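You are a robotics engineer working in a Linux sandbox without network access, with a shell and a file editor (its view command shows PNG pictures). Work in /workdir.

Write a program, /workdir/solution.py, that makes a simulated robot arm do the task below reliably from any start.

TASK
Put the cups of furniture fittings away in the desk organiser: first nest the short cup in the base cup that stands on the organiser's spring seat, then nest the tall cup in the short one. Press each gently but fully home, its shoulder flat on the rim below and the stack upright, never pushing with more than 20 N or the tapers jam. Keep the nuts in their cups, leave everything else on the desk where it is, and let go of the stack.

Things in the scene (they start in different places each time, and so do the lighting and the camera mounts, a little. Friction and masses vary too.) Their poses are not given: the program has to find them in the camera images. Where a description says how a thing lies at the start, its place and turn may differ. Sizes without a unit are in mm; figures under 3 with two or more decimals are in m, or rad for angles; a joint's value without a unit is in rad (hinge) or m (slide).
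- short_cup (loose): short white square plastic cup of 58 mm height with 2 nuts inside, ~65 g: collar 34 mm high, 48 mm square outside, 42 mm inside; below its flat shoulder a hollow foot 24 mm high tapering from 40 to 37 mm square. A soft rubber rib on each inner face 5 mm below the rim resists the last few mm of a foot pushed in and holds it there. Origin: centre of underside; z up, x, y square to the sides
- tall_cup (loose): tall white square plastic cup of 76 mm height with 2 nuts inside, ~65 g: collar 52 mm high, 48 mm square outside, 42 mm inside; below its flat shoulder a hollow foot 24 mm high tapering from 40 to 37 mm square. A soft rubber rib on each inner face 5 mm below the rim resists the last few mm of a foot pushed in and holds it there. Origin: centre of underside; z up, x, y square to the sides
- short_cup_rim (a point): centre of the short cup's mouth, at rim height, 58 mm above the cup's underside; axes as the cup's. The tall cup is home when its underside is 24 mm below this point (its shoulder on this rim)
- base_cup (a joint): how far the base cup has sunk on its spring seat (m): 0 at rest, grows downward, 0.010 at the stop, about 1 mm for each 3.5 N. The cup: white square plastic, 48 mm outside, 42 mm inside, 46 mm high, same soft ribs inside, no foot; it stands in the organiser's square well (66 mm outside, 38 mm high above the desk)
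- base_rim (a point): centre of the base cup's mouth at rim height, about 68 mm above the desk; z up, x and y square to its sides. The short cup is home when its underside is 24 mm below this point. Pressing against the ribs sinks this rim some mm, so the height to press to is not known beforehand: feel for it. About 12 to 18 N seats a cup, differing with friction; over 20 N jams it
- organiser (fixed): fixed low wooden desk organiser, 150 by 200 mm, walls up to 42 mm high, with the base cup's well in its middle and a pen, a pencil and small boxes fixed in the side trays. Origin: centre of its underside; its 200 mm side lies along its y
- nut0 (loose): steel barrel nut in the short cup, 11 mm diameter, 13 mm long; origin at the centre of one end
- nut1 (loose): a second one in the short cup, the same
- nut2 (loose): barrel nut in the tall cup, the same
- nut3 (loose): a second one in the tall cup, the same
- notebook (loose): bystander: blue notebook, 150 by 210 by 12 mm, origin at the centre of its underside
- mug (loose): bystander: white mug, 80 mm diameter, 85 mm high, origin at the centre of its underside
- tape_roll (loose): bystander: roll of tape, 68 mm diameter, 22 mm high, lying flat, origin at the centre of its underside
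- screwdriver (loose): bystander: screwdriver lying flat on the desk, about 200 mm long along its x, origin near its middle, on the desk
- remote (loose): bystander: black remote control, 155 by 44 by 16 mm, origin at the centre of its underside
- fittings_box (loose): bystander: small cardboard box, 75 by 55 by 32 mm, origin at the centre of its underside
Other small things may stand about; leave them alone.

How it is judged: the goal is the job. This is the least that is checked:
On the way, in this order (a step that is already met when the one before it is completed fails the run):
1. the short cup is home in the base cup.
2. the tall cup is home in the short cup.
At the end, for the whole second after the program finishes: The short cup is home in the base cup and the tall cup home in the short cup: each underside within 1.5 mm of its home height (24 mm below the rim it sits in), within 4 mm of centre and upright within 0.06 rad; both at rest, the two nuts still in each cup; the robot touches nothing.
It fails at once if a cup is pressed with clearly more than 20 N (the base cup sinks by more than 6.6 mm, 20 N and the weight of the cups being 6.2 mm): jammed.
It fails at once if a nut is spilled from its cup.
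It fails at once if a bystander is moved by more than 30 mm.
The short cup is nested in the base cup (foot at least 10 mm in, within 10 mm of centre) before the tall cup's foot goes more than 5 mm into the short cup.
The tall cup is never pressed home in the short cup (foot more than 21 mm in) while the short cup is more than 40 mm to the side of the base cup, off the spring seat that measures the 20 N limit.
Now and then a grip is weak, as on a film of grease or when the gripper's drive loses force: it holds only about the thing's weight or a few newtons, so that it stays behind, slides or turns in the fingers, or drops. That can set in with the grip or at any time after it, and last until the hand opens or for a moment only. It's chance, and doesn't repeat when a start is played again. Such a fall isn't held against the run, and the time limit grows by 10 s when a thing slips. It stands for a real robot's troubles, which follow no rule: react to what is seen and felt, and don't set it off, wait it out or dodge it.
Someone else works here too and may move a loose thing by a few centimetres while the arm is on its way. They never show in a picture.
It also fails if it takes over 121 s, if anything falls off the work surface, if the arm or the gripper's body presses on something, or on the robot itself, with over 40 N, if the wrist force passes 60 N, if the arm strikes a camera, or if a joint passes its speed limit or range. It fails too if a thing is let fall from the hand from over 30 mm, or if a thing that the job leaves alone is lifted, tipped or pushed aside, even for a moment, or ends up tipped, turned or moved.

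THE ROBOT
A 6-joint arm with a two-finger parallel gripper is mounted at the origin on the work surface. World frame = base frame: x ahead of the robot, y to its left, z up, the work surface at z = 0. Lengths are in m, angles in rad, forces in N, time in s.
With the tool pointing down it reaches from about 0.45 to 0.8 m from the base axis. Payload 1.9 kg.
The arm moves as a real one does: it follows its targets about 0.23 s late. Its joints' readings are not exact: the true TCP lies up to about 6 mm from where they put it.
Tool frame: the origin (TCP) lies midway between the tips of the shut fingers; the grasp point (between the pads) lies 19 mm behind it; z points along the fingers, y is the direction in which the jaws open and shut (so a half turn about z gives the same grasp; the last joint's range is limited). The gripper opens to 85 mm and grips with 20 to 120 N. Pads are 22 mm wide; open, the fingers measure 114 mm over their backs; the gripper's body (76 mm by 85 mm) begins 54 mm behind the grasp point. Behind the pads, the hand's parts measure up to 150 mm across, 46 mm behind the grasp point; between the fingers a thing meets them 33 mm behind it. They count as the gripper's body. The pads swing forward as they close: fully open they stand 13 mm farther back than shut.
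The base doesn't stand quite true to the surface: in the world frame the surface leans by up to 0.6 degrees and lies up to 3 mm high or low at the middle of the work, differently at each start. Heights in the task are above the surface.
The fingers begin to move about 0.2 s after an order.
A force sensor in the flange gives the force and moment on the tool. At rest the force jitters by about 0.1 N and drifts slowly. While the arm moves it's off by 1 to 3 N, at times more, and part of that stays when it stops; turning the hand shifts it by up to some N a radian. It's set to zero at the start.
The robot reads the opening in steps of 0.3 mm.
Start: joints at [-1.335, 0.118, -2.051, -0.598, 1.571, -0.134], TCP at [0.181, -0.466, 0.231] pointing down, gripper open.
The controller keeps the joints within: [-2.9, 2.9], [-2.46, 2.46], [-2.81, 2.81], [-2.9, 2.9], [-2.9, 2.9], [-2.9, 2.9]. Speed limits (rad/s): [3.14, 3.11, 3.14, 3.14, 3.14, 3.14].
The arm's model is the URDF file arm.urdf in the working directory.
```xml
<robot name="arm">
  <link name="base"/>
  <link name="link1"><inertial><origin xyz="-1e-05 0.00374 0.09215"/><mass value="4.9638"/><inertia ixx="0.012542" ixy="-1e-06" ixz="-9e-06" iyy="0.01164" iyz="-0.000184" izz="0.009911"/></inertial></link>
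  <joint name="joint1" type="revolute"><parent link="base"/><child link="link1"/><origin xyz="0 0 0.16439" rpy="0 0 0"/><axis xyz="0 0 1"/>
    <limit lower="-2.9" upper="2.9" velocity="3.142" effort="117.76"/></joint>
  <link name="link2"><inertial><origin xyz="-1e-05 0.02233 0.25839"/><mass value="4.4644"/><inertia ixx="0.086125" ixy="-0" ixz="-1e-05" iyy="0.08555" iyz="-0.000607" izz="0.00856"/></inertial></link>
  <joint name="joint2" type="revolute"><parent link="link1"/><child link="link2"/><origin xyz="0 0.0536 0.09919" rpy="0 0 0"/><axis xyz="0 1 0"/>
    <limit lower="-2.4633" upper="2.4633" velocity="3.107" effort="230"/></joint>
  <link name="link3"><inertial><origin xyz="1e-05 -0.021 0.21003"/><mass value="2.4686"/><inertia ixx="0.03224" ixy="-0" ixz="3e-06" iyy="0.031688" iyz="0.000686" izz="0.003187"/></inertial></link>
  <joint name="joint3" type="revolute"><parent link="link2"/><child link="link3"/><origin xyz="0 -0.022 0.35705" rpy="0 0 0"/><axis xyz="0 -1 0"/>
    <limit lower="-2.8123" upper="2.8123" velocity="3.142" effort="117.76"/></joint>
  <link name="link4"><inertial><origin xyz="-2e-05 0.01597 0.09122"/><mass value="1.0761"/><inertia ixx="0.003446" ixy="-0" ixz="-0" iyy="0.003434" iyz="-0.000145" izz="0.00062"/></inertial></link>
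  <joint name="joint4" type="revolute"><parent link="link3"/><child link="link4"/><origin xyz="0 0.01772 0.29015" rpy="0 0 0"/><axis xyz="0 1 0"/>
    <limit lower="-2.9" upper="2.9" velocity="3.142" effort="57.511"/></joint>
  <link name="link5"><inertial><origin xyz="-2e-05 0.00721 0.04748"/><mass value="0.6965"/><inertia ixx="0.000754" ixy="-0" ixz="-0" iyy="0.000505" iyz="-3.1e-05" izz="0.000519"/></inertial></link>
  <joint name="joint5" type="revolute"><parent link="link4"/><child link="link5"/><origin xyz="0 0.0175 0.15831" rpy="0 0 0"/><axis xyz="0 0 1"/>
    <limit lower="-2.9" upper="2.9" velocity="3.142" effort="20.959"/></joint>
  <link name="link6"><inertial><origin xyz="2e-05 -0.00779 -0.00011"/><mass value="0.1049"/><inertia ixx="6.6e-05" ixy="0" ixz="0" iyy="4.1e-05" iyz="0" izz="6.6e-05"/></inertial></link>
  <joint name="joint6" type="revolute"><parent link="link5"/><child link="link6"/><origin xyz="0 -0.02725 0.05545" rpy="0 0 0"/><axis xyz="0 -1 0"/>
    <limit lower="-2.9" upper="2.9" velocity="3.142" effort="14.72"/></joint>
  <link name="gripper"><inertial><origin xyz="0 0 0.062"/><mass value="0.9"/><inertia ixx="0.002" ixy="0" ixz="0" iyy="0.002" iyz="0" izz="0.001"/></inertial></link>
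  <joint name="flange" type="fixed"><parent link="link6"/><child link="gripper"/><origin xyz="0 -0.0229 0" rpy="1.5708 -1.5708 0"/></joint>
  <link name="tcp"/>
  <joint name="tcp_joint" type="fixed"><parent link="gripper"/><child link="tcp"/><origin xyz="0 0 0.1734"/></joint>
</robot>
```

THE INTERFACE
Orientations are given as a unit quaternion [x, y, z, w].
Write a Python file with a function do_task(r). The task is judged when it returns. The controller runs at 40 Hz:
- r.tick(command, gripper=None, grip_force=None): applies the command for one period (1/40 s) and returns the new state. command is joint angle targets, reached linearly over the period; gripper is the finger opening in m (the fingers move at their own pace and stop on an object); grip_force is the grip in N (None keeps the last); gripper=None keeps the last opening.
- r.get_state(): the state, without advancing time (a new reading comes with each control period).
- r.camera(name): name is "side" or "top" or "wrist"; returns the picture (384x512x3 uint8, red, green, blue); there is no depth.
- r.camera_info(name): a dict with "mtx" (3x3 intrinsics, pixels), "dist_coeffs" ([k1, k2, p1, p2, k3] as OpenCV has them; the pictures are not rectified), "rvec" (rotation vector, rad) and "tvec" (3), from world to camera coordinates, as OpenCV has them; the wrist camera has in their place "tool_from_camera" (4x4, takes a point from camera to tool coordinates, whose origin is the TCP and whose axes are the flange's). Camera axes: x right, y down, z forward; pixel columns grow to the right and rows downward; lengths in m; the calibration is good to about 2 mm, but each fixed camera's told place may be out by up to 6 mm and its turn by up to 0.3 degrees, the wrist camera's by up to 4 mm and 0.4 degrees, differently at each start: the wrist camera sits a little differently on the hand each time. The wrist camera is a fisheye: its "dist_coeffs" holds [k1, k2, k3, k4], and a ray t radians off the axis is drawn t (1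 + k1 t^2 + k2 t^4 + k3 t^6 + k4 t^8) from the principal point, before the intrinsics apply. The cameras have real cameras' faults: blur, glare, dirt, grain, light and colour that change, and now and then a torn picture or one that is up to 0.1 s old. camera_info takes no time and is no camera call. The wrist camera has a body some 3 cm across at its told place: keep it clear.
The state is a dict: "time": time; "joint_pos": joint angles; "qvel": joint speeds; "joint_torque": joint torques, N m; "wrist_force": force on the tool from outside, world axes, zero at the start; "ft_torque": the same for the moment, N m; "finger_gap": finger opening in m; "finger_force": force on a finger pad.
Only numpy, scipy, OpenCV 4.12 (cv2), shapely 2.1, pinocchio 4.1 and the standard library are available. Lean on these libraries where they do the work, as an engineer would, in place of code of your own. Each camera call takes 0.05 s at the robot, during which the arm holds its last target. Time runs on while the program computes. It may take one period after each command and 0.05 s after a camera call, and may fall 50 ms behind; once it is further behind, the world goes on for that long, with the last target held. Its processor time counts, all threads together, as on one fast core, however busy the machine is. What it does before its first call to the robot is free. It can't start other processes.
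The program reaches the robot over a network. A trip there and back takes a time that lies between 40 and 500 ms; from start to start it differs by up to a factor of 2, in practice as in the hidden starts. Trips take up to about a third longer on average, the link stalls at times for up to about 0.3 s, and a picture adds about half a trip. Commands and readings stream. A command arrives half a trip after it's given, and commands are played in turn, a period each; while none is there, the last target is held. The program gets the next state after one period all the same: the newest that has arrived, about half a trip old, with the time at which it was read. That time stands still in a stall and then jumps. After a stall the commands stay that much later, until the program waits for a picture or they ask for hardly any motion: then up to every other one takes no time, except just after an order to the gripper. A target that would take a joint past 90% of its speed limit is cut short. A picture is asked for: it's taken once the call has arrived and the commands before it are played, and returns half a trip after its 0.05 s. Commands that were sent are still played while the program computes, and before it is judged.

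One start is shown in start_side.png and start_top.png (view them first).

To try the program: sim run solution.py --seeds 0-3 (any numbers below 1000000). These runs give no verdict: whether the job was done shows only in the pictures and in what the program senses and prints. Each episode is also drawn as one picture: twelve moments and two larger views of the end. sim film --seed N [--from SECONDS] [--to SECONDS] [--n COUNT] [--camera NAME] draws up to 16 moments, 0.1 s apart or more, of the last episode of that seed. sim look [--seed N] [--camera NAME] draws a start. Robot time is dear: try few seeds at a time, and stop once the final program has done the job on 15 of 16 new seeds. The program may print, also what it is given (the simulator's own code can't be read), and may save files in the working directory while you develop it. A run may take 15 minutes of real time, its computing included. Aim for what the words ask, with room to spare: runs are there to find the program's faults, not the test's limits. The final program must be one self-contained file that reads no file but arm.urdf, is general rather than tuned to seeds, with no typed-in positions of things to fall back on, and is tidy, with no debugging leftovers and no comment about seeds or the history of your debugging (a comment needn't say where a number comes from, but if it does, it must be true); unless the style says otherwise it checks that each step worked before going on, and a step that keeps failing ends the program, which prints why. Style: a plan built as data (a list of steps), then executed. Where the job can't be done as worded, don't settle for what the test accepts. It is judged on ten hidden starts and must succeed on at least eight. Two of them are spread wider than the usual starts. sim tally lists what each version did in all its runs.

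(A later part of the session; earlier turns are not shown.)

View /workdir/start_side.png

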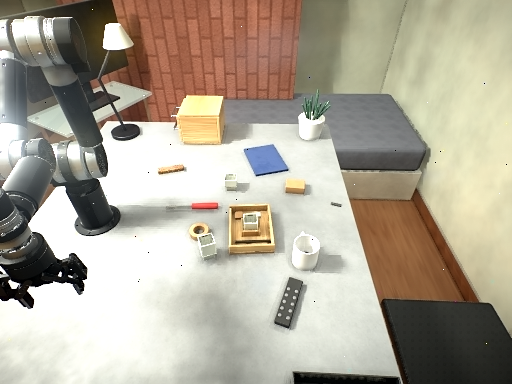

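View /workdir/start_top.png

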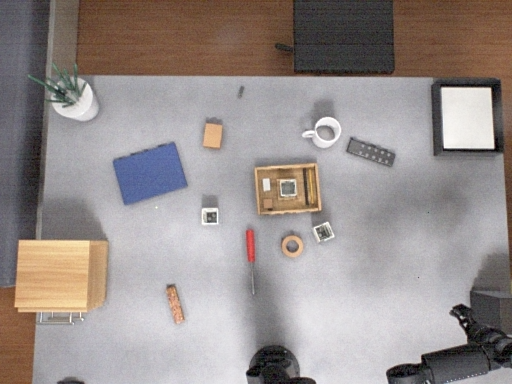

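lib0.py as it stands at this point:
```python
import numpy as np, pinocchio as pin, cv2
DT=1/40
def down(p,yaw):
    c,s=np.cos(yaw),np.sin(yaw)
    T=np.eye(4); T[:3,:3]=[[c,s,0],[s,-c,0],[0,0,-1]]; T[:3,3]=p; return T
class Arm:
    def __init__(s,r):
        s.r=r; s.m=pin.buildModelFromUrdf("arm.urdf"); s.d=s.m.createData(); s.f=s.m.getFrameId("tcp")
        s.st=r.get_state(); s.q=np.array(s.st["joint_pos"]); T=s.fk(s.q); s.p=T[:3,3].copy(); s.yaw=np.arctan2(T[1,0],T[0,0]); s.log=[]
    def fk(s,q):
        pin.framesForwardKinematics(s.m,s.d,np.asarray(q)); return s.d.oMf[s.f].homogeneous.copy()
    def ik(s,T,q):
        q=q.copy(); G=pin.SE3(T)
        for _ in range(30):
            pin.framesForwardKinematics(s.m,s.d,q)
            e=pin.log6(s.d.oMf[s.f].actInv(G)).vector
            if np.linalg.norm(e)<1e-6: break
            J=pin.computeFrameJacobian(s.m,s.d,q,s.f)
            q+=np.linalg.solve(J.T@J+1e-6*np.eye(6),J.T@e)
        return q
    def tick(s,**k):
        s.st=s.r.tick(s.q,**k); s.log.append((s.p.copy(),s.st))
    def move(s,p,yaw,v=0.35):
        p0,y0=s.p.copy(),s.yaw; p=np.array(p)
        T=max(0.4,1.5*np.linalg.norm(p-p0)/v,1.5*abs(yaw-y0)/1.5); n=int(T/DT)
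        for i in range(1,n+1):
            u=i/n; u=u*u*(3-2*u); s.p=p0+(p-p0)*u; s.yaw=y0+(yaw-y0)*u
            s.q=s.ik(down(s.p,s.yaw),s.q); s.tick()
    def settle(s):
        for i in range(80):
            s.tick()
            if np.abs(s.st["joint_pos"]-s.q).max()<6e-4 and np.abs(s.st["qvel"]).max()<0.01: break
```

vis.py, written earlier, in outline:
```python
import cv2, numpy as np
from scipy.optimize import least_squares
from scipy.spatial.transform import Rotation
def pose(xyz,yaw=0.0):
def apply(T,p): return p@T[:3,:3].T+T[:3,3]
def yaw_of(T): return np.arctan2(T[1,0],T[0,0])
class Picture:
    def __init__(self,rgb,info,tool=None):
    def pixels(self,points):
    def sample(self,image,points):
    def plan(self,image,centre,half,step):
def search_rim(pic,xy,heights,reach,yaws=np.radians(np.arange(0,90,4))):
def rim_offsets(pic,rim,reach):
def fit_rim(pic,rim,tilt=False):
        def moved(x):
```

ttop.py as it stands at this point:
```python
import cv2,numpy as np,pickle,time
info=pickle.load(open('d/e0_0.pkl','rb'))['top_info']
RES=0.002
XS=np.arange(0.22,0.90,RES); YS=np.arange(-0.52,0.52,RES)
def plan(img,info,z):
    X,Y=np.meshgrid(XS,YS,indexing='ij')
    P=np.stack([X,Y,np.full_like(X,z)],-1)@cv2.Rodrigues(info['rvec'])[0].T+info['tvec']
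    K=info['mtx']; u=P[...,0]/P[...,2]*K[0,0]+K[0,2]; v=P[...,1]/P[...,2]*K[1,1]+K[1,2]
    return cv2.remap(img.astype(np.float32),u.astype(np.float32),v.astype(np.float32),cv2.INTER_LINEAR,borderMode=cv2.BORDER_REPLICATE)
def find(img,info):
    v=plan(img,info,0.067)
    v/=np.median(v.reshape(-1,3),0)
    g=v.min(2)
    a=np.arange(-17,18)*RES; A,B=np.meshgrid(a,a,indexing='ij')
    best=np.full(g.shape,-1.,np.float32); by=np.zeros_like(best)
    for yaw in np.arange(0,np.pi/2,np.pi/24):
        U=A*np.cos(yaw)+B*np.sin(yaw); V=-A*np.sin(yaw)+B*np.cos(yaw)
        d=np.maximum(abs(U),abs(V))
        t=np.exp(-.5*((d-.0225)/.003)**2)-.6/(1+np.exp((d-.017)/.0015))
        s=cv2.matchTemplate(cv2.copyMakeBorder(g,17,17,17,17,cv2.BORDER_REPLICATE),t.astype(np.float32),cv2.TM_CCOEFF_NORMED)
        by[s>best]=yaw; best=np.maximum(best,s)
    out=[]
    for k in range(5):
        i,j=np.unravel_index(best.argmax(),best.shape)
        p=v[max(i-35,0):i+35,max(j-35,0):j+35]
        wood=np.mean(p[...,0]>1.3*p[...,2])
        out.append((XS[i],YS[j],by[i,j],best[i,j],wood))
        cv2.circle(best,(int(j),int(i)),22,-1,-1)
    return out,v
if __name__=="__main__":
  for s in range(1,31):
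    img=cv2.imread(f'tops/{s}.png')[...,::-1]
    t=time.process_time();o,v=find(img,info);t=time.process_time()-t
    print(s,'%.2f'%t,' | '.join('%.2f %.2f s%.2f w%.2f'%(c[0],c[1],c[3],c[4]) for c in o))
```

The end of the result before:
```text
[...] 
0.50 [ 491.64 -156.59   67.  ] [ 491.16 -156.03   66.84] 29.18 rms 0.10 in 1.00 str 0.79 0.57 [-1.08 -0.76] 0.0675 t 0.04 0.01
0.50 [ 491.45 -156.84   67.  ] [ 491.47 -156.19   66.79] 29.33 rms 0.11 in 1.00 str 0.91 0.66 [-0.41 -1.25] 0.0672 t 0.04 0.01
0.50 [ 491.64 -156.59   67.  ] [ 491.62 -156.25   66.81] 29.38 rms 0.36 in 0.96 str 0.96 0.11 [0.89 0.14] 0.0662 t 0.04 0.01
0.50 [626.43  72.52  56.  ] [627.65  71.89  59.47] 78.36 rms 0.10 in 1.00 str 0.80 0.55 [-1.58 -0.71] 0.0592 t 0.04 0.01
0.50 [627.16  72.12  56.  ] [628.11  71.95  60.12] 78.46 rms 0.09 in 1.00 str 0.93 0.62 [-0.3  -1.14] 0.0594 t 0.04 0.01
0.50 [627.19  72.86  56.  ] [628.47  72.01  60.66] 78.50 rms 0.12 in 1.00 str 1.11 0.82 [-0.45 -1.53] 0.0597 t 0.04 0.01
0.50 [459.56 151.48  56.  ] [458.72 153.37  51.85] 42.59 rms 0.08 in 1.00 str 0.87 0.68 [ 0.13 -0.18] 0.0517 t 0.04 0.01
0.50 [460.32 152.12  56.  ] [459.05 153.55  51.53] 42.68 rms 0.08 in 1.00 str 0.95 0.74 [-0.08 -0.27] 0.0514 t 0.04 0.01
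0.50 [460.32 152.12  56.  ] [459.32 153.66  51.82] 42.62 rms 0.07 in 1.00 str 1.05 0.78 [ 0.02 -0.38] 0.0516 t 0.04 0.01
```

```bash
cd /workdir; python3 -c "import matplotlib" ; cat > plot.py <<'E'
import cv2,numpy as np
def panel(series,w=900,h=300,title="",pts=False):
    im=np.full((h,w,3),255,np.uint8); cols=[(255,0,0),(0,150,0),(0,0,255),(0,0,0),(200,0,200),(0,160,200),(150,150,0),(120,120,120)]
    X=np.concatenate([s[0] for s in series]);Y=np.concatenate([s[1] for s in series]); x0,x1,y0,y1=X.min(),X.max()+1e-9,Y.min(),Y.max()+1e-9
    f=lambda x,y:np.c_[45+(np.asarray(x)-x0)/(x1-x0)*(w-55),h-20-(np.asarray(y)-y0)/(y1-y0)*(h-40)].astype(np.int32)
    def ticks(a,b,n):
        r=(b-a)/n; m=10**np.floor(np.log10(r)); st=m*min(k for k in (1,2,5,10) if k*m>=r); return np.arange(np.ceil(a/st)*st,b,st)
    for t in ticks(x0,x1,20):
        p=f([t,t],[y0,y1]); cv2.polylines(im,[p],0,(225,)*3); cv2.putText(im,'%g'%round(t,4),(int(p[0,0])-8,h-5),0,.35,(0,0,0))
    for t in ticks(y0,y1,12):
        p=f([x0,x1],[t,t]); cv2.polylines(im,[p],0,(225,)*3); cv2.putText(im,'%g'%round(t,4),(2,int(p[0,1])+3),0,.35,(0,0,0))
    for s,c in zip(series,cols*3): cv2.polylines(im,[f(*s)],0,c,1,cv2.LINE_AA)
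    cv2.putText(im,title,(50,13),0,.45,(0,0,0)); return im
E
python3 -c "
from plot import *; import pickle; from lib0 import *
class R:
  def get_state(s): return {'joint_pos':np.zeros(6)}
a=Arm(R())
d=pickle.load(open('d/e1_1.pkl','rb'));L=d['log']
t=np.arange(len(L))/40; c=np.array([l[0] for l in L]); m=np.array([a.fk(l[1]['joint_pos'])[:3,3] for l in L]); F=np.array([l[1]['wrist_force'] for l in L])
s=slice(80,240)
cv2.imwrite('m.png',np.vstack([panel([(t[s],c[s,2]*1e3),(t[s],m[s,2]*1e3)],1400),panel([(t,F[:,i]) for i in range(3)],1400,400),panel([(t,c[:,2])],1400,150)]))
print(np.c_[c[125:175,2],m[125:175,2]].T.round(4)*1000)
"
```

View /workdir/m.png

```text
[[217.  213.5 209.1 203.8 197.9 191.5 185.  178.5 172.1 166.2 160.9 156.5
  153.  150.8 150.  150.  150.  150.  150.  150.  150.  150.  150.  150.
  150.  150.  150.  150.  150.  150.  150.  150.  150.  150.  150.  150.
  150.  150.  150.  150.  150.  150.  150.  150.  150.  150.  150.  150.
  150.  150. ]
 [220.  220.  220.  220.  220.  220.  220.  220.  220.  220.  220.  220.
  220.  219.8 219.6 219.4 219.1 218.7 218.2 216.8 214.7 211.7 208.  203.6
  198.6 195.2 189.8 184.3 178.9 170.6 166.3 162.7 160.6 158.1 156.2 154.2
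  153.5 153.1 152.9 152.6 152.4 152.3 152.2 152.1 151.9 151.7 151.5 151.3
  151.3 151.2]]
Traceback (most recent call last):
  File "<string>", line 1, in <module>
    import matplotlib
ModuleNotFoundError: No module named 'matplotlib'
```

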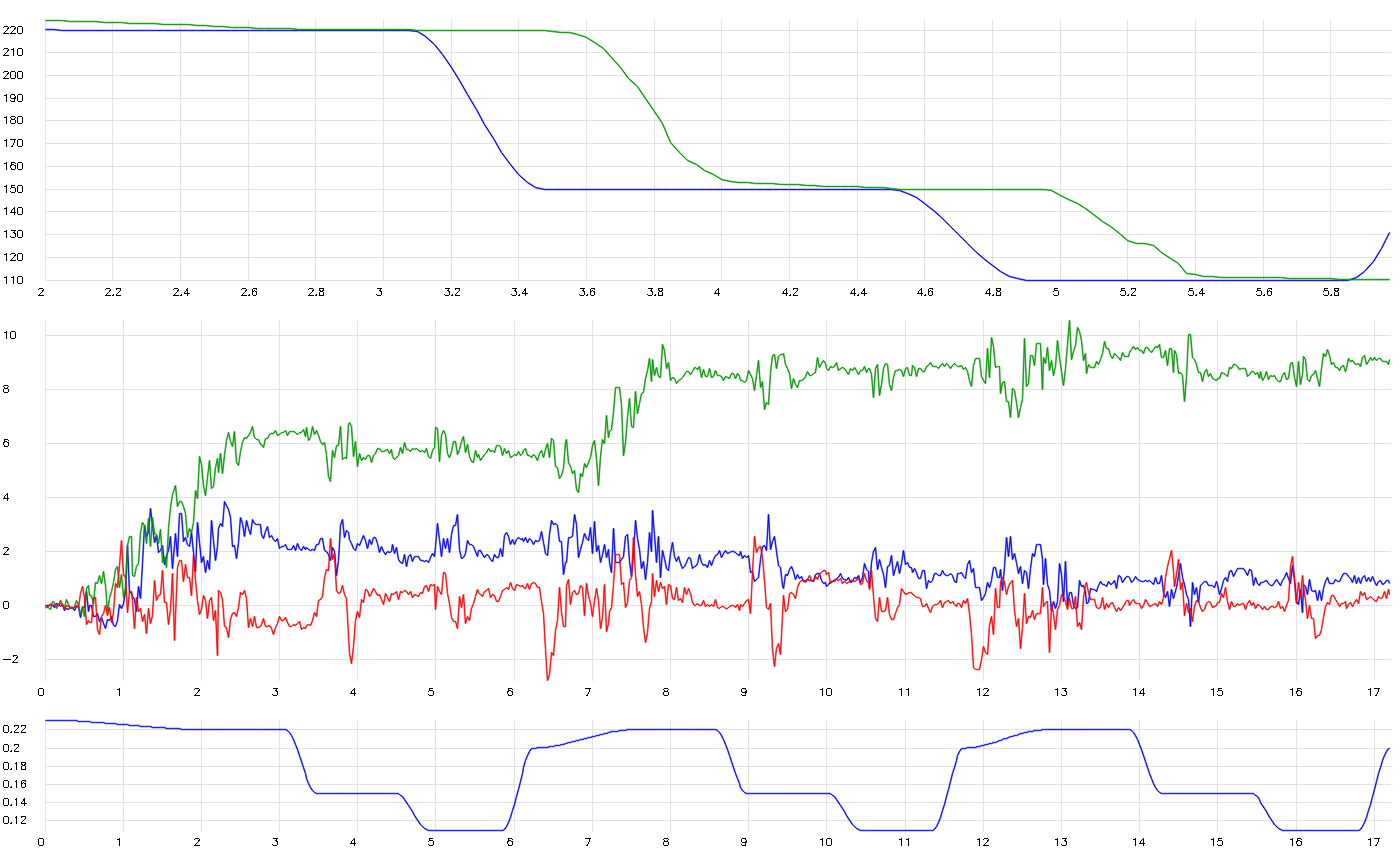

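```bash
cd /workdir; cat > e2.py <<'E'
import sys; sys.path.insert(0,"/workdir")
import numpy as np, pickle, os
from lib0 import *
from vis import *
exec(open("ttop.py").read().split("if __name__")[0])
np.set_printoptions(precision=2,suppress=True,linewidth=200)
def near(y,ref): return ref+(y-ref+np.pi/4)%(np.pi/2)-np.pi/4
def do_task(r):
    a=Arm(r); wi=r.camera_info("wrist")
    out={"wi":wi,"shots":[],"marks":[]}
    try: go(r,a,wi,out)
    finally:
        out["log"]=a.log
        pickle.dump(out,open(f"d/e2_{len(os.listdir('d'))}.pkl","wb"))
def go(r,a,wi,out):
    def look(tag):
        a.settle(); im=r.camera("wrist"); T=a.fk(r.get_state()["joint_pos"]); out["shots"].append((im,T,tag)); return Picture(im,wi,T)
    def find_(p,xy,hs,reach,tag):
        s,R=search_rim(p,np.array(xy),hs,reach); F,m,st=fit_rim(p,R); print(tag,'%.1f'%a.st['time'],'%.2f'%s,F[:3,3]*1e3,'%.1f'%np.degrees(yaw_of(F)),np.mean(abs(m)<.4),'tool',(np.linalg.inv(p.tool)@F)[:3,3]*1e3); return F
    c,v=find(r.camera("top"),r.camera_info("top"))
    cups=sorted([k for k in c if k[4]<0.1][:2],key=lambda k:k[1]); base=max(c,key=lambda k:k[4])
    R=[]
    for k in (cups[0],base,cups[1]):
        a.move([k[0],k[1],0.15],near(k[2],0)); R.append(find_(look("s"),k[:2],(0.056,0.067,0.078),0.06,"survey"))
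    B=R[1]; cs=sorted([R[0],R[2]],key=lambda T:T[2,3])
    for C,H in zip(cs,(0.058,0.076)):
        y=near(yaw_of(C),0)
        a.move([*a.p[:2],0.16],a.yaw); a.move([*C[:2,3],0.16],y); a.move(C[:3,3]+[0,0,0.015],y)
        C=find_(look("pre"),C[:2,3],(C[2,3],),0.04,"pre"); y=near(yaw_of(C),y)
        a.move(C[:3,3]-[0,0,0.024],y,v=0.1); find_(look("at"),C[:2,3],(C[2,3],),0.01,"at")
        out["marks"].append(len(a.log))
        a.tick(gripper=0.0,grip_force=60)
        for i in range(50): a.tick()
        print(a.st["finger_gap"],a.st["finger_force"])
        find_(look("shut"),C[:2,3],(C[2,3],),0.01,"shut")
        zc=B[2,3]+0.012+H-0.024
        a.move([*a.p[:2],zc+0.012],y,v=0.15); yb=near(yaw_of(B),y)
        a.move([B[0,3]-0.045*np.cos(yb),B[1,3]-0.045*np.sin(yb),zc+0.012],yb,v=0.25)
        a.move([*a.p[:2],zc],yb)
        p=look("hover"); B=find_(p,B[:2,3],(B[2,3],),0.015,"base"); 
        Hd=find_(p,a.p[:2],(a.p[2]+0.024,),0.01,"held")
        G,_,_=fit_rim(p,Hd,True); print("tilt",np.degrees((np.linalg.inv(p.tool)@G)[:2,2]))
        inh=np.linalg.inv(p.tool)@pose(Hd[:3,3],near(yaw_of(Hd),yb))
        home=pose(B[:3,3]+[0,0,H-0.024],near(yaw_of(B),yb))@np.linalg.inv(inh); yh=yaw_of(home); hp=home[:3,3]
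        print("home",hp*1e3); out.setdefault("home",[]).append(hp)
        a.move(hp+[0,0,0.034],yh,v=0.1); look("above")
        out["marks"].append(len(a.log))
        a.move(hp+[0,0,0.012],yh,v=0.03); a.settle()
        F=[]
        for i in range(15): a.tick(); F.append(a.st["wrist_force"])
        F0=np.mean(F,0); out.setdefault("F0",[]).append(F0); out["marks"].append(len(a.log))
        f=0
        for i in range(400):
            f=0.6*f+0.4*(a.st["wrist_force"]-F0)[2]; z=a.fk(a.st["joint_pos"])[2,3]
            zt=z-(18-f)/3500
            a.p[2]=max(min(a.p[2],zt),a.p[2]-0.003*DT,hp[2]-0.0065); a.q=a.ik(down(a.p,a.yaw),a.q); a.tick()
            if f>17.5: break
        for i in range(30): a.tick()
        out["marks"].append(len(a.log))
        look("pressed")
        a.move(hp+[0,0,0.0005],yh,v=0.01); a.settle()
        for i in range(15): a.tick()
        out["marks"].append(len(a.log))
        a.tick(gripper=0.085)
        for i in range(30): a.tick()
        out["marks"].append(len(a.log))
        a.move(hp+[-0.045*np.cos(yb),-0.045*np.sin(yb),0.024+0.012+H-0.024],yh,v=0.1) if False else a.move(hp+[0,0,0.06],yh,v=0.1)
        N=find_(look("after"),B[:2,3],(B[2,3]+H-0.024,),0.01,"after"); print("rise",(N-B)[:3,3]*1e3); B=N
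E
sim run e2.py --seeds 3; ls d
```

```text
seed 3: ran (81.46 s, 0.31 s of it while the program computed)
  peaks (forces smoothed over 0.04 s; joint_speed as a share of its limit): {'wrist_N': 17.03, 'joint_speed': 0.49}
  printed:
    survey 3.3 0.35 [ 573.02 -302.92   68.36] 13.8 0.9583333333333334 tool [-1.56 -5.68 81.64]
    survey 5.8 0.37 [573.49 -90.21  62.2 ] 65.0 1.0 tool [-2.69 -5.16 87.79]
    survey 8.3 0.33 [619.96 120.07  52.26] 82.9 0.9583333333333334 tool [ 1.4  -4.3  97.75]
    pre 11.5 0.27 [620.42 119.8   51.98] 83.0 0.75 tool [ 0.5   0.26 15.28]
    at 14.3 0.26 [620.79 119.68  52.33] 82.6 0.875 tool [  0.51   0.41 -24.36]
    0.046880000000000005 62.39869952201843
    shut 18.1 0.35 [621.35 120.73  52.56] 82.9 0.75 tool [  0.46  -0.61 -24.19]
    base 21.9 0.29 [574.02 -90.89  61.21] 64.9 0.75 tool [45.76  0.4  47.01]
    held 21.9 0.38 [533.58 -71.06 133.14] 65.2 0.75 tool [  0.73  -0.51 -24.92]
    tilt [2.28 1.04]
    home [573.14 -91.03  70.29]
    after 45.2 0.46 [573.42 -90.55  97.85] 64.9 1.0 tool [ 0.06 -0.56 32.42]
    rise [-0.59  0.34 36.65]
    pre 48.5 0.34 [ 573.56 -303.3    68.67] 13.9 0.9583333333333334 tool [ 0.41  0.51 14.73]
    at 50.4 0.24 [ 573.44 -303.55   68.26] 14.0 0.875 tool [ -0.22   0.23 -23.56]
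    0.047759 10.0785031914711
    shut 54.2 0.35 [ 573.31 -302.62   68.65] 13.4 0.8333333333333334 tool [ -0.08  -0.94 -23.86]
    base 58.5 0.29 [573.63 -90.89  95.91] 64.5 0.8333333333333334 tool [45.32  0.23 65.96]
    held 58.5 0.46 [533.16 -71.05 186.7 ] 65.0 0.9166666666666666 tool [  0.26  -0.55 -24.83]
    tilt [0.42 0.5 ]
    home [573.15 -91.27 123.08]
    after 79.4 0.32 [574.32 -90.85 155.42] 64.7 1.0 tool [ 0.89 -0.88 27.64]
    rise [ 0.7   0.04 59.51]
seed 3 drawn, picture: /workdir/pics/film_5_3.png
1 run
e0_0.pkl
e1_1.pkl
e1_2.pkl
e1_3.pkl
e2_4.pkl
```

```bash
cd /workdir; cat > show2.py <<'E'
from plot import *; import pickle,sys; from lib0 import *
class R:
  def get_state(s): return {'joint_pos':np.zeros(6)}
a=Arm(R())
d=pickle.load(open(sys.argv[1],'rb'));L=d['log']
ims=[s[0] for s in d['shots'][3:]]
ims=[np.clip(i*(250/np.percentile(i,99.7)),0,255).astype(np.uint8)[120:,96:416] for i in ims]
ims+= [ims[0]*0]*(15-len(ims))
cv2.imwrite('m1.png',cv2.resize(np.vstack([np.hstack(ims[i:i+5]) for i in (0,5,10)])[...,::-1],None,fx=1.2,fy=1.2))
t=np.arange(len(L))/40; c=np.array([l[0] for l in L]); m=np.array([a.fk(l[1]['joint_pos'])[:3,3] for l in L]); F=np.array([l[1]['wrist_force'] for l in L])
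g=np.array([[l[1]['finger_gap']*1e3,l[1]['finger_force']] for l in L])
M=d['marks'];cols=[]
for k in (0,1):
  mk=M[6*k:6*k+6]; s=slice(mk[1],mk[5]); h=d['home'][k]; f=F-d['F0'][k]; s2=slice(mk[2],mk[5]); s3=slice(mk[0],mk[5])
  cols.append(np.vstack([panel([(t[s2],(c[s2,2]-h[2])*1e3),(t[s2],(m[s2,2]-h[2])*1e3)],h=250),panel([(t[s],f[s,i]) for i in range(3)]),panel([((h[2]-m[s2,2])*1e3,f[s2,2])],h=400),panel([(t[s3],g[s3,0]),(t[s3],g[s3,1])],h=250)]))
cv2.imwrite('m.png',np.hstack(cols))
E
python3 show2.py d/e2_4.pkl
```

View /workdir/m.png

View /workdir/m1.png

View /workdir/pics/film_5_3.png

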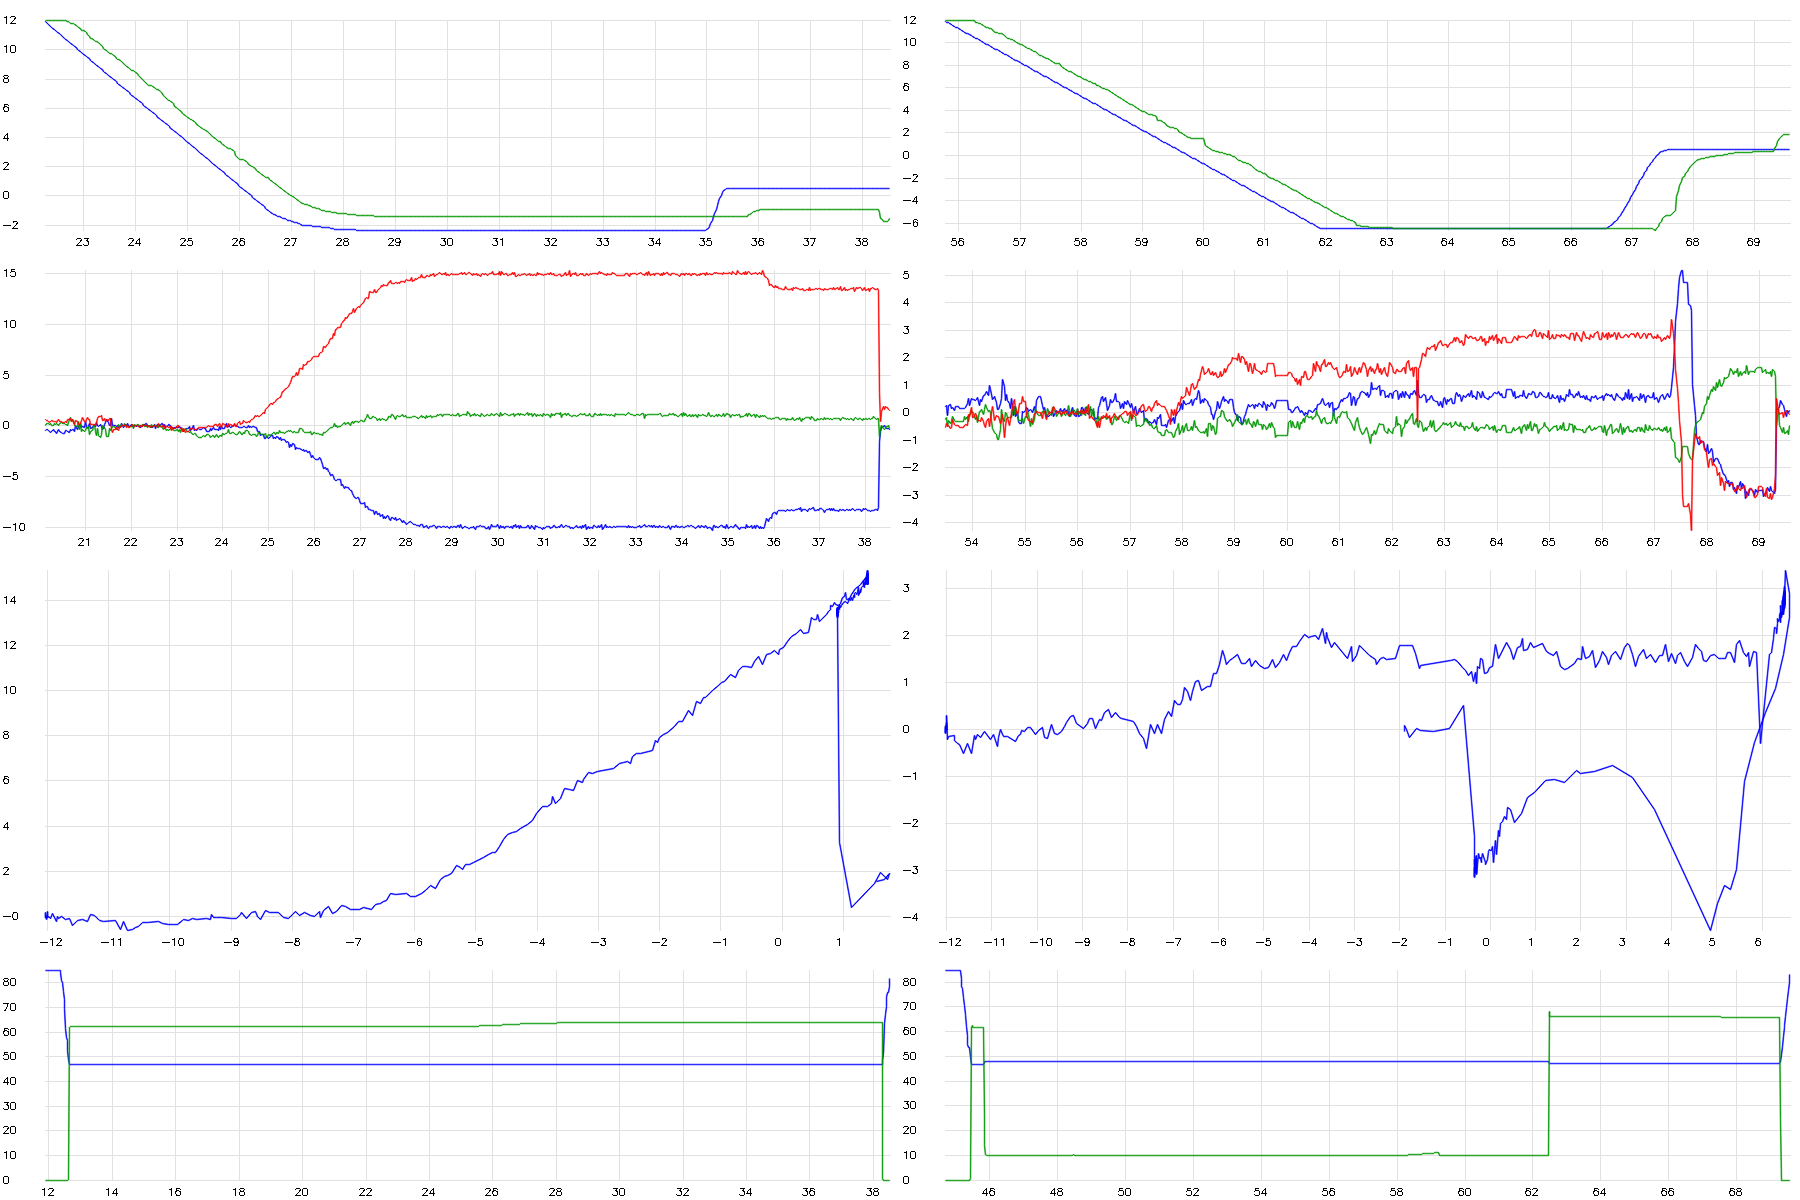

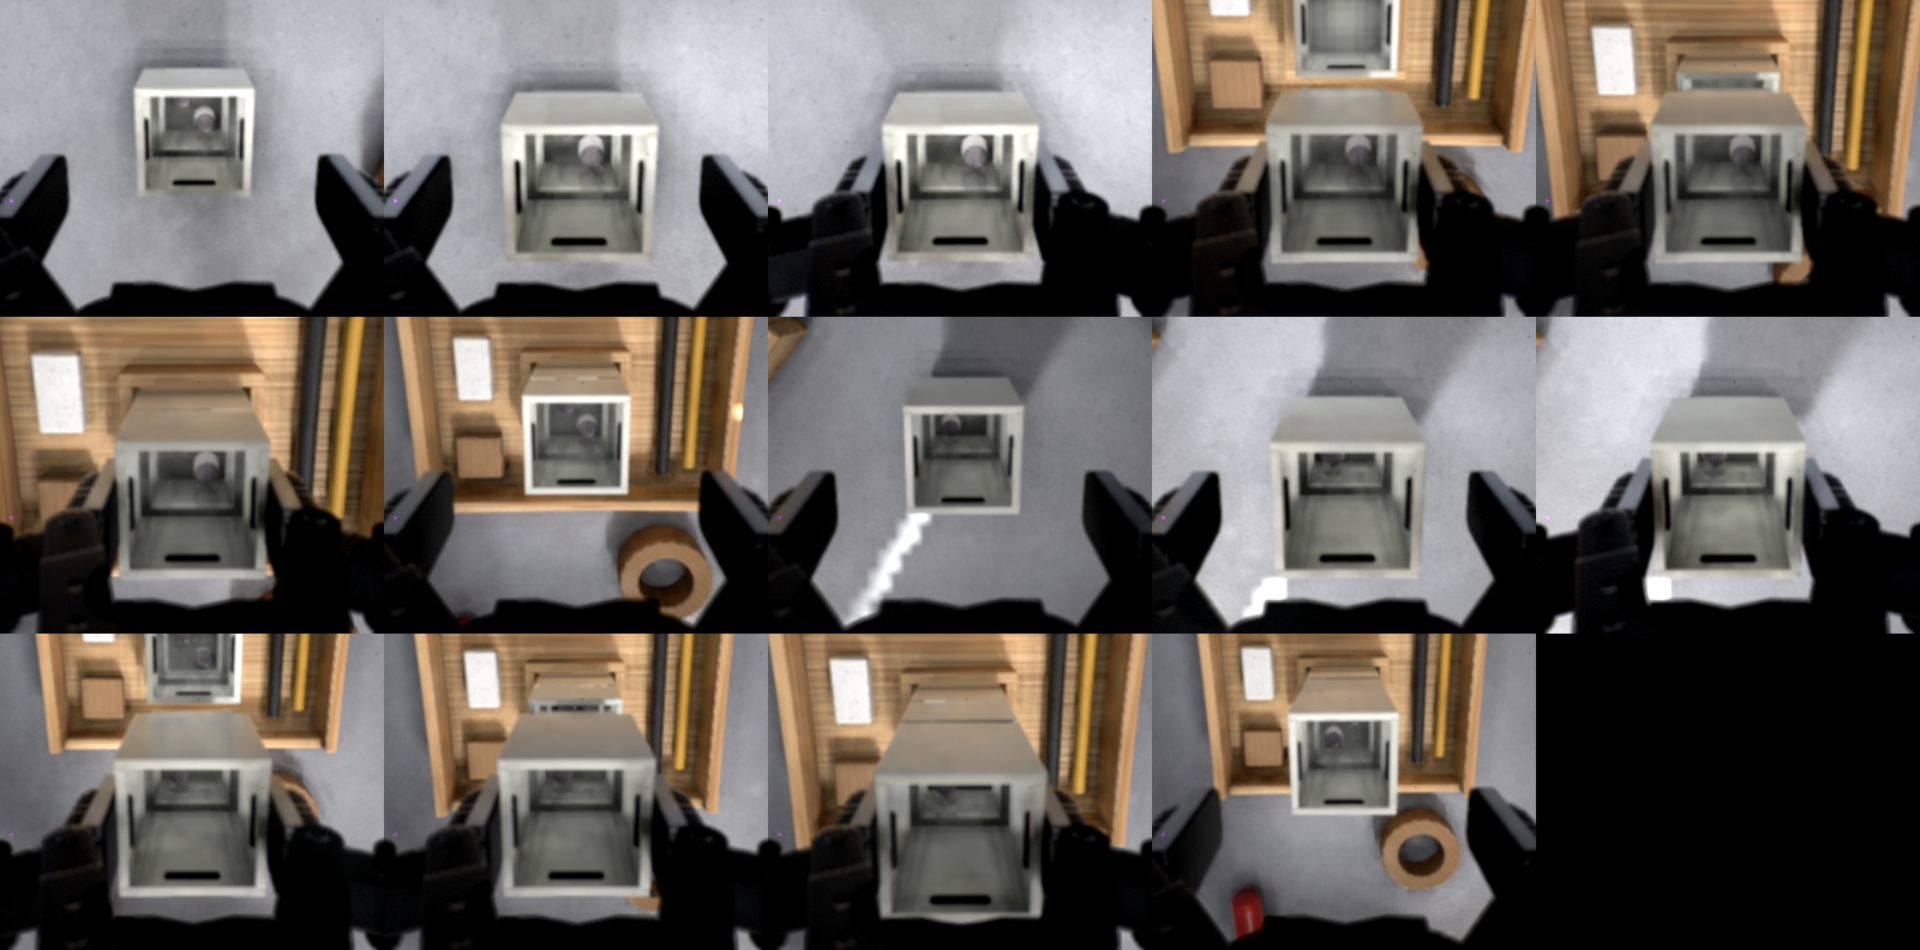

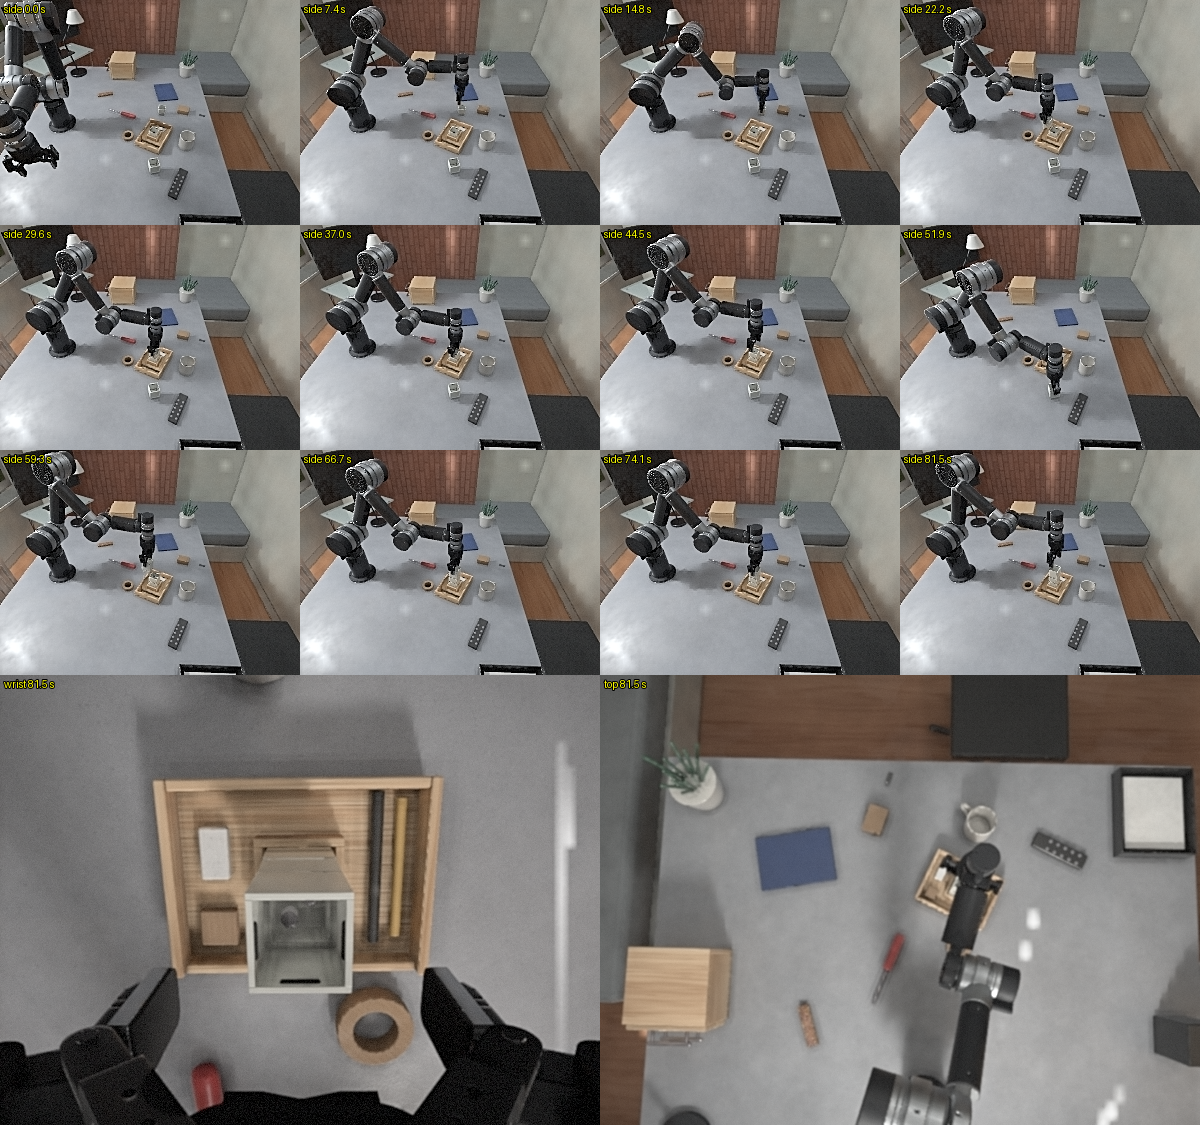

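```bash
cd /workdir; cat > j.py <<'E'
from plot import *; import pickle,sys; from lib0 import *
np.set_printoptions(precision=2,suppress=True,linewidth=200)
class R:
  def get_state(s): return {'joint_pos':np.zeros(6)}
a=Arm(R())
d=pickle.load(open('d/e2_4.pkl','rb'));L=d['log'];M=d['marks']
ref=L[M[2]][1]; T=a.fk(ref['joint_pos']); yaw=np.arctan2(T[1,0],T[0,0])
for i in list(range(M[2]-4,M[2]+260,14))+list(range(M[3]-2,M[5],10)):
  p,s=L[i]; q=a.ik(down(p,yaw),s['joint_pos']); J=pin.computeFrameJacobian(a.m,a.d,q,a.f,pin.LOCAL_WORLD_ALIGNED)
  F=s['wrist_force']-ref['wrist_force']; Tm=a.fk(s['joint_pos'])
  print(i,'eq',(s['joint_pos']-q)*1e3,'ep',(Tm[:3,3]-p)*1e3,'F',F,'M',s['ft_torque']-ref['ft_torque'],'JF',(J[:3].T@F)[1:4],'tau',(s['joint_torque']-ref['joint_torque'])[1:4])
E
python3 j.py
```

```text
886 eq [ 0.   -0.14  0.03  0.04  0.01  0.  ] ep [ 0.03 -0.01  0.08] F [-0.04 -0.02  0.11] M [0.   0.   0.01] JF [-0.06  0.03 -0.02] tau [ 0.02 -0.03  0.04]
900 eq [-0.   -2.14  0.37  2.49  0.01  0.  ] ep [0.   0.   0.83] F [ 0.13 -0.14  0.03] M [-0.01  0.01  0.  ] JF [-0.05  0.09 -0.04] tau [ 0.03 -0.04 -0.03]
914 eq [-0.   -3.82  0.64  4.31  0.01 -0.  ] ep [ 0.03 -0.01  1.51] F [-0.04 -0.36 -0.04] M [-0.01 -0.01 -0.01] JF [ 0.01  0.01 -0.  ] tau [ 0.21 -0.11  0.05]
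928 eq [-0.   -3.97  0.64  4.62  0.01 -0.  ] ep [-0.    0.    1.54] F [-0.26 -0.64 -0.55] M [-0.01  0.   -0.02] JF [ 0.33 -0.24  0.13] tau [-0.   -0.05  0.  ]
942 eq [-0.   -4.33  0.69  5.03  0.01  0.  ] ep [-0.    0.    1.67] F [-0.27 -1.18 -0.16] M [-0.01 -0.02 -0.02] JF [ 0.08 -0.03  0.02] tau [-0.1  -0.1   0.06]
956 eq [ 0.   -4.39  0.67  5.06  0.01  0.  ] ep [0.   0.   1.69] F [-0.49 -1.25  0.19] M [-0.03 -0.01 -0.02] JF [-0.08  0.   -0.01] tau [-0.02 -0.16 -0.01]
970 eq [-0.   -4.22  0.64  4.82 -0.   -0.  ] ep [ 0.01 -0.01  1.63] F [ 0.07 -0.87  0.24] M [-0.04  0.02 -0.01] JF [-0.19  0.23 -0.12] tau [ 0.09 -0.15 -0.01]
984 eq [-0.01 -4.52  0.67  5.09 -0.02 -0.  ] ep [ 0.02 -0.02  1.76] F [-0.12 -0.99  0.57] M [-0.09  0.05 -0.01] JF [-0.36  0.28 -0.16] tau [ 0.22 -0.21  0.05]
998 eq [-0.02 -4.31  0.61  4.76 -0.04  0.  ] ep [ 0.03 -0.03  1.68] F [-1.11 -1.29  1.78] M [-0.13  0.17 -0.02] JF [-0.89  0.3  -0.22] tau [ 0.48 -0.38  0.14]
1012 eq [-0.02 -4.44  0.64  4.77 -0.05  0.  ] ep [ 0.07 -0.04  1.77] F [-1.37 -0.76  3.45] M [-0.12  0.34 -0.01] JF [-1.78  0.71 -0.49] tau [ 1.18 -0.54  0.21]
1026 eq [-0.02 -4.69  0.68  4.93 -0.06 -0.  ] ep [ 0.11 -0.05  1.9 ] F [-2.23 -0.77  5.23] M [-0.09  0.48  0.  ] JF [-2.64  0.95 -0.68] tau [ 1.89 -0.8   0.5 ]
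1040 eq [-0.02 -4.49  0.67  4.55 -0.06 -0.  ] ep [ 0.15 -0.07  1.85] F [-3.26 -0.8   6.88] M [-0.05  0.68  0.01] JF [-3.4   1.08 -0.82] tau [ 2.81 -1.05  0.75]
1054 eq [-0.01 -4.92  0.66  4.69 -0.06  0.  ] ep [ 0.2  -0.08  2.07] F [-4.89 -0.26  8.64] M [-0.    0.92  0.01] JF [-4.08  0.88 -0.81] tau [ 3.46 -1.1   0.77]
1068 eq [-0.01 -4.83  0.57  4.16 -0.06 -0.  ] ep [ 0.26 -0.1   2.1 ] F [-6.11  0.1  10.6 ] M [0.08 1.21 0.  ] JF [-4.96  0.97 -0.94] tau [ 4.21 -0.97  0.75]
1082 eq [-0.01 -3.66  0.38  2.49 -0.07 -0.  ] ep [ 0.32 -0.11  1.71] F [-7.68  0.34 12.21] M [0.14 1.47 0.  ] JF [-5.58  0.79 -0.94] tau [ 4.84 -1.    0.87]
1096 eq [-0.01 -2.55  0.2   0.97 -0.07 -0.  ] ep [ 0.36 -0.12  1.33] F [-8.61  0.56 13.51] M [ 0.2   1.66 -0.  ] JF [-6.14  0.79 -1.  ] tau [ 5.45 -1.03  0.97]
1110 eq [-0.01 -1.92  0.1   0.12 -0.07 -0.  ] ep [ 0.38 -0.13  1.12] F [-9.07  0.52 14.11] M [0.22 1.77 0.01] JF [-6.4   0.79 -1.03] tau [ 5.63 -1.03  0.94]
1124 eq [-0.01 -1.71  0.07 -0.19 -0.07 -0.  ] ep [ 0.39 -0.13  1.05] F [-9.56  0.67 14.58] M [0.22 1.82 0.  ] JF [-6.57  0.72 -1.02] tau [ 5.77 -1.02  0.96]
1138 eq [-0.   -1.47  0.03 -0.52 -0.07 -0.  ] ep [ 0.4  -0.13  0.97] F [-10.07   0.69  14.77] M [ 0.24  1.89 -0.  ] JF [-6.58  0.55 -0.95] tau [ 5.91 -0.97  1.04]
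1318 eq [-0.   -1.35  0.01 -0.69 -0.07 -0.  ] ep [ 0.4  -0.13  0.93] F [-10.05   0.86  15.01] M [0.26 1.89 0.  ] JF [-6.71  0.62 -0.99] tau [ 5.9  -0.99  1.02]
1328 eq [-0.   -1.35  0.01 -0.69 -0.07 -0.  ] ep [ 0.4  -0.13  0.93] F [-9.9   0.94 15.01] M [ 0.23  1.88 -0.01] JF [-6.74  0.68 -1.02] tau [ 5.88 -0.98  0.94]
1338 eq [-0.01 -1.35  0.01 -0.69 -0.07 -0.  ] ep [ 0.4  -0.13  0.93] F [-9.96  1.01 15.01] M [0.24 1.9  0.01] JF [-6.72  0.64 -1.  ] tau [ 5.91 -0.98  1.  ]
1348 eq [-0.   -1.35  0.01 -0.69 -0.07 -0.  ] ep [ 0.4  -0.13  0.93] F [-9.8   0.89 14.95] M [0.24 1.9  0.01] JF [-6.73  0.71 -1.03] tau [ 5.92 -0.95  1.  ]
1358 eq [-0.01 -1.35  0.01 -0.69 -0.08  0.  ] ep [ 0.4  -0.13  0.93] F [-9.99  0.87 14.73] M [ 0.25  1.9  -0.02] JF [-6.56  0.55 -0.95] tau [ 5.85 -0.96  0.99]
1368 eq [-0.   -1.35  0.01 -0.69 -0.07 -0.  ] ep [ 0.4  -0.13  0.93] F [-9.82  0.74 14.86] M [ 0.23  1.89 -0.  ] JF [-6.68  0.69 -1.02] tau [ 5.91 -0.97  1.  ]
1378 eq [-0.   -1.35  0.01 -0.69 -0.08 -0.  ] ep [ 0.4  -0.13  0.93] F [-9.88  1.01 14.98] M [ 0.26  1.9  -0.01] JF [-6.72  0.67 -1.01] tau [ 5.93 -0.97  1.02]
1388 eq [-0.   -1.35  0.01 -0.69 -0.07 -0.  ] ep [ 0.4  -0.13  0.93] F [-9.87  0.83 15.11] M [ 0.23  1.9  -0.01] JF [-6.8   0.74 -1.05] tau [ 5.98 -0.96  1.03]
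1398 eq [-0.   -1.35  0.01 -0.69 -0.07 -0.  ] ep [ 0.4  -0.13  0.93] F [-10.08   0.91  14.99] M [ 0.24  1.9  -0.  ] JF [-6.7   0.6  -0.98] tau [ 5.88 -0.95  0.97]
1408 eq [-0.01  3.08 -0.49 -5.62 -0.08  0.  ] ep [ 0.4  -0.13 -0.75] F [-9.92  0.88 15.36] M [ 0.24  1.9  -0.01] JF [-6.95  0.83 -1.09] tau [ 5.94 -1.05  0.98]
1418 eq [-0.    6.1  -0.86 -9.   -0.08 -0.  ] ep [ 0.4  -0.13 -1.9 ] F [-9.97  1.07 15.22] M [ 0.23  1.9  -0.01] JF [-6.87  0.75 -1.04] tau [ 3.24 -0.9   1.49]
1428 eq [-0.    6.1  -0.86 -9.   -0.08 -0.  ] ep [ 0.4  -0.13 -1.9 ] F [-9.9   0.91 15.02] M [ 0.26  1.9  -0.01] JF [-6.77  0.73 -1.02] tau [-10.39  -0.18   4.81]
1438 eq [-0.01  4.94 -0.85 -7.71 -0.07 -0.  ] ep [ 0.34 -0.12 -1.5 ] F [-9.13  0.45 13.9 ] M [0.2 1.6 0. ] JF [-6.29  0.74 -0.98] tau [-13.24   0.41   6.34]
1448 eq [-0.01  4.65 -0.84 -7.35 -0.07 -0.  ] ep [ 0.32 -0.11 -1.41] F [-8.39  0.6  13.42] M [0.15 1.49 0.  ] JF [-6.14  0.89 -1.03] tau [-13.64   0.57   6.42]
1458 eq [-0.01  4.62 -0.84 -7.31 -0.06 -0.  ] ep [ 0.32 -0.11 -1.4 ] F [-8.34  0.38 13.51] M [ 0.16  1.45 -0.  ] JF [-6.22  0.97 -1.07] tau [-13.6    0.45   6.38]
1468 eq [-0.01  4.62 -0.84 -7.3  -0.07 -0.01] ep [ 0.32 -0.11 -1.4 ] F [-8.35  0.74 13.49] M [ 0.15  1.47 -0.02] JF [-6.19  0.91 -1.04] tau [-13.58   0.55   6.43]
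1478 eq [-0.01  4.62 -0.84 -7.3  -0.07 -0.  ] ep [ 0.32 -0.11 -1.4 ] F [-8.27  0.56 13.45] M [0.15 1.47 0.01] JF [-6.19  0.96 -1.06] tau [-13.69   0.5    6.44]
1488 eq [-0.01  4.62 -0.84 -7.3  -0.07 -0.  ] ep [ 0.32 -0.11 -1.4 ] F [-8.18  0.51 13.5 ] M [ 0.14  1.47 -0.01] JF [-6.24  1.02 -1.09] tau [-13.63   0.42   6.45]
1498 eq [-0.01  4.62 -0.84 -7.3  -0.06  0.  ] ep [ 0.32 -0.11 -1.4 ] F [-8.21  0.41 13.69] M [ 0.15  1.46 -0.  ] JF [-6.35  1.09 -1.13] tau [-13.53   0.43   6.37]
1508 eq [-0.01  4.62 -0.84 -7.3  -0.07 -0.  ] ep [ 0.32 -0.11 -1.4 ] F [-8.16  0.53 13.52] M [ 0.17  1.47 -0.01] JF [-6.25  1.04 -1.1 ] tau [-13.62   0.39   6.38]
1518 eq [-0.01  4.62 -0.84 -7.3  -0.07 -0.  ] ep [ 0.32 -0.11 -1.41] F [-8.2   0.62 13.46] M [ 0.15  1.46 -0.02] JF [-6.21  0.99 -1.08] tau [-13.64   0.51   6.44]
1528 eq [-0.01  4.62 -0.84 -7.3  -0.06  0.  ] ep [ 0.32 -0.11 -1.4 ] F [-8.28  0.57 13.47] M [ 0.16  1.47 -0.  ] JF [-6.2   0.96 -1.06] tau [-13.65   0.5    6.37]
1538 eq [ 0.    4.52 -0.88 -3.16  0.01  0.  ] ep [-0.56  0.16 -2.24] F [-0.28 -0.18  1.87] M [-0.02 -0.02  0.  ] JF [-1.04  0.57 -0.35] tau [-21.02   1.48   5.45]
```

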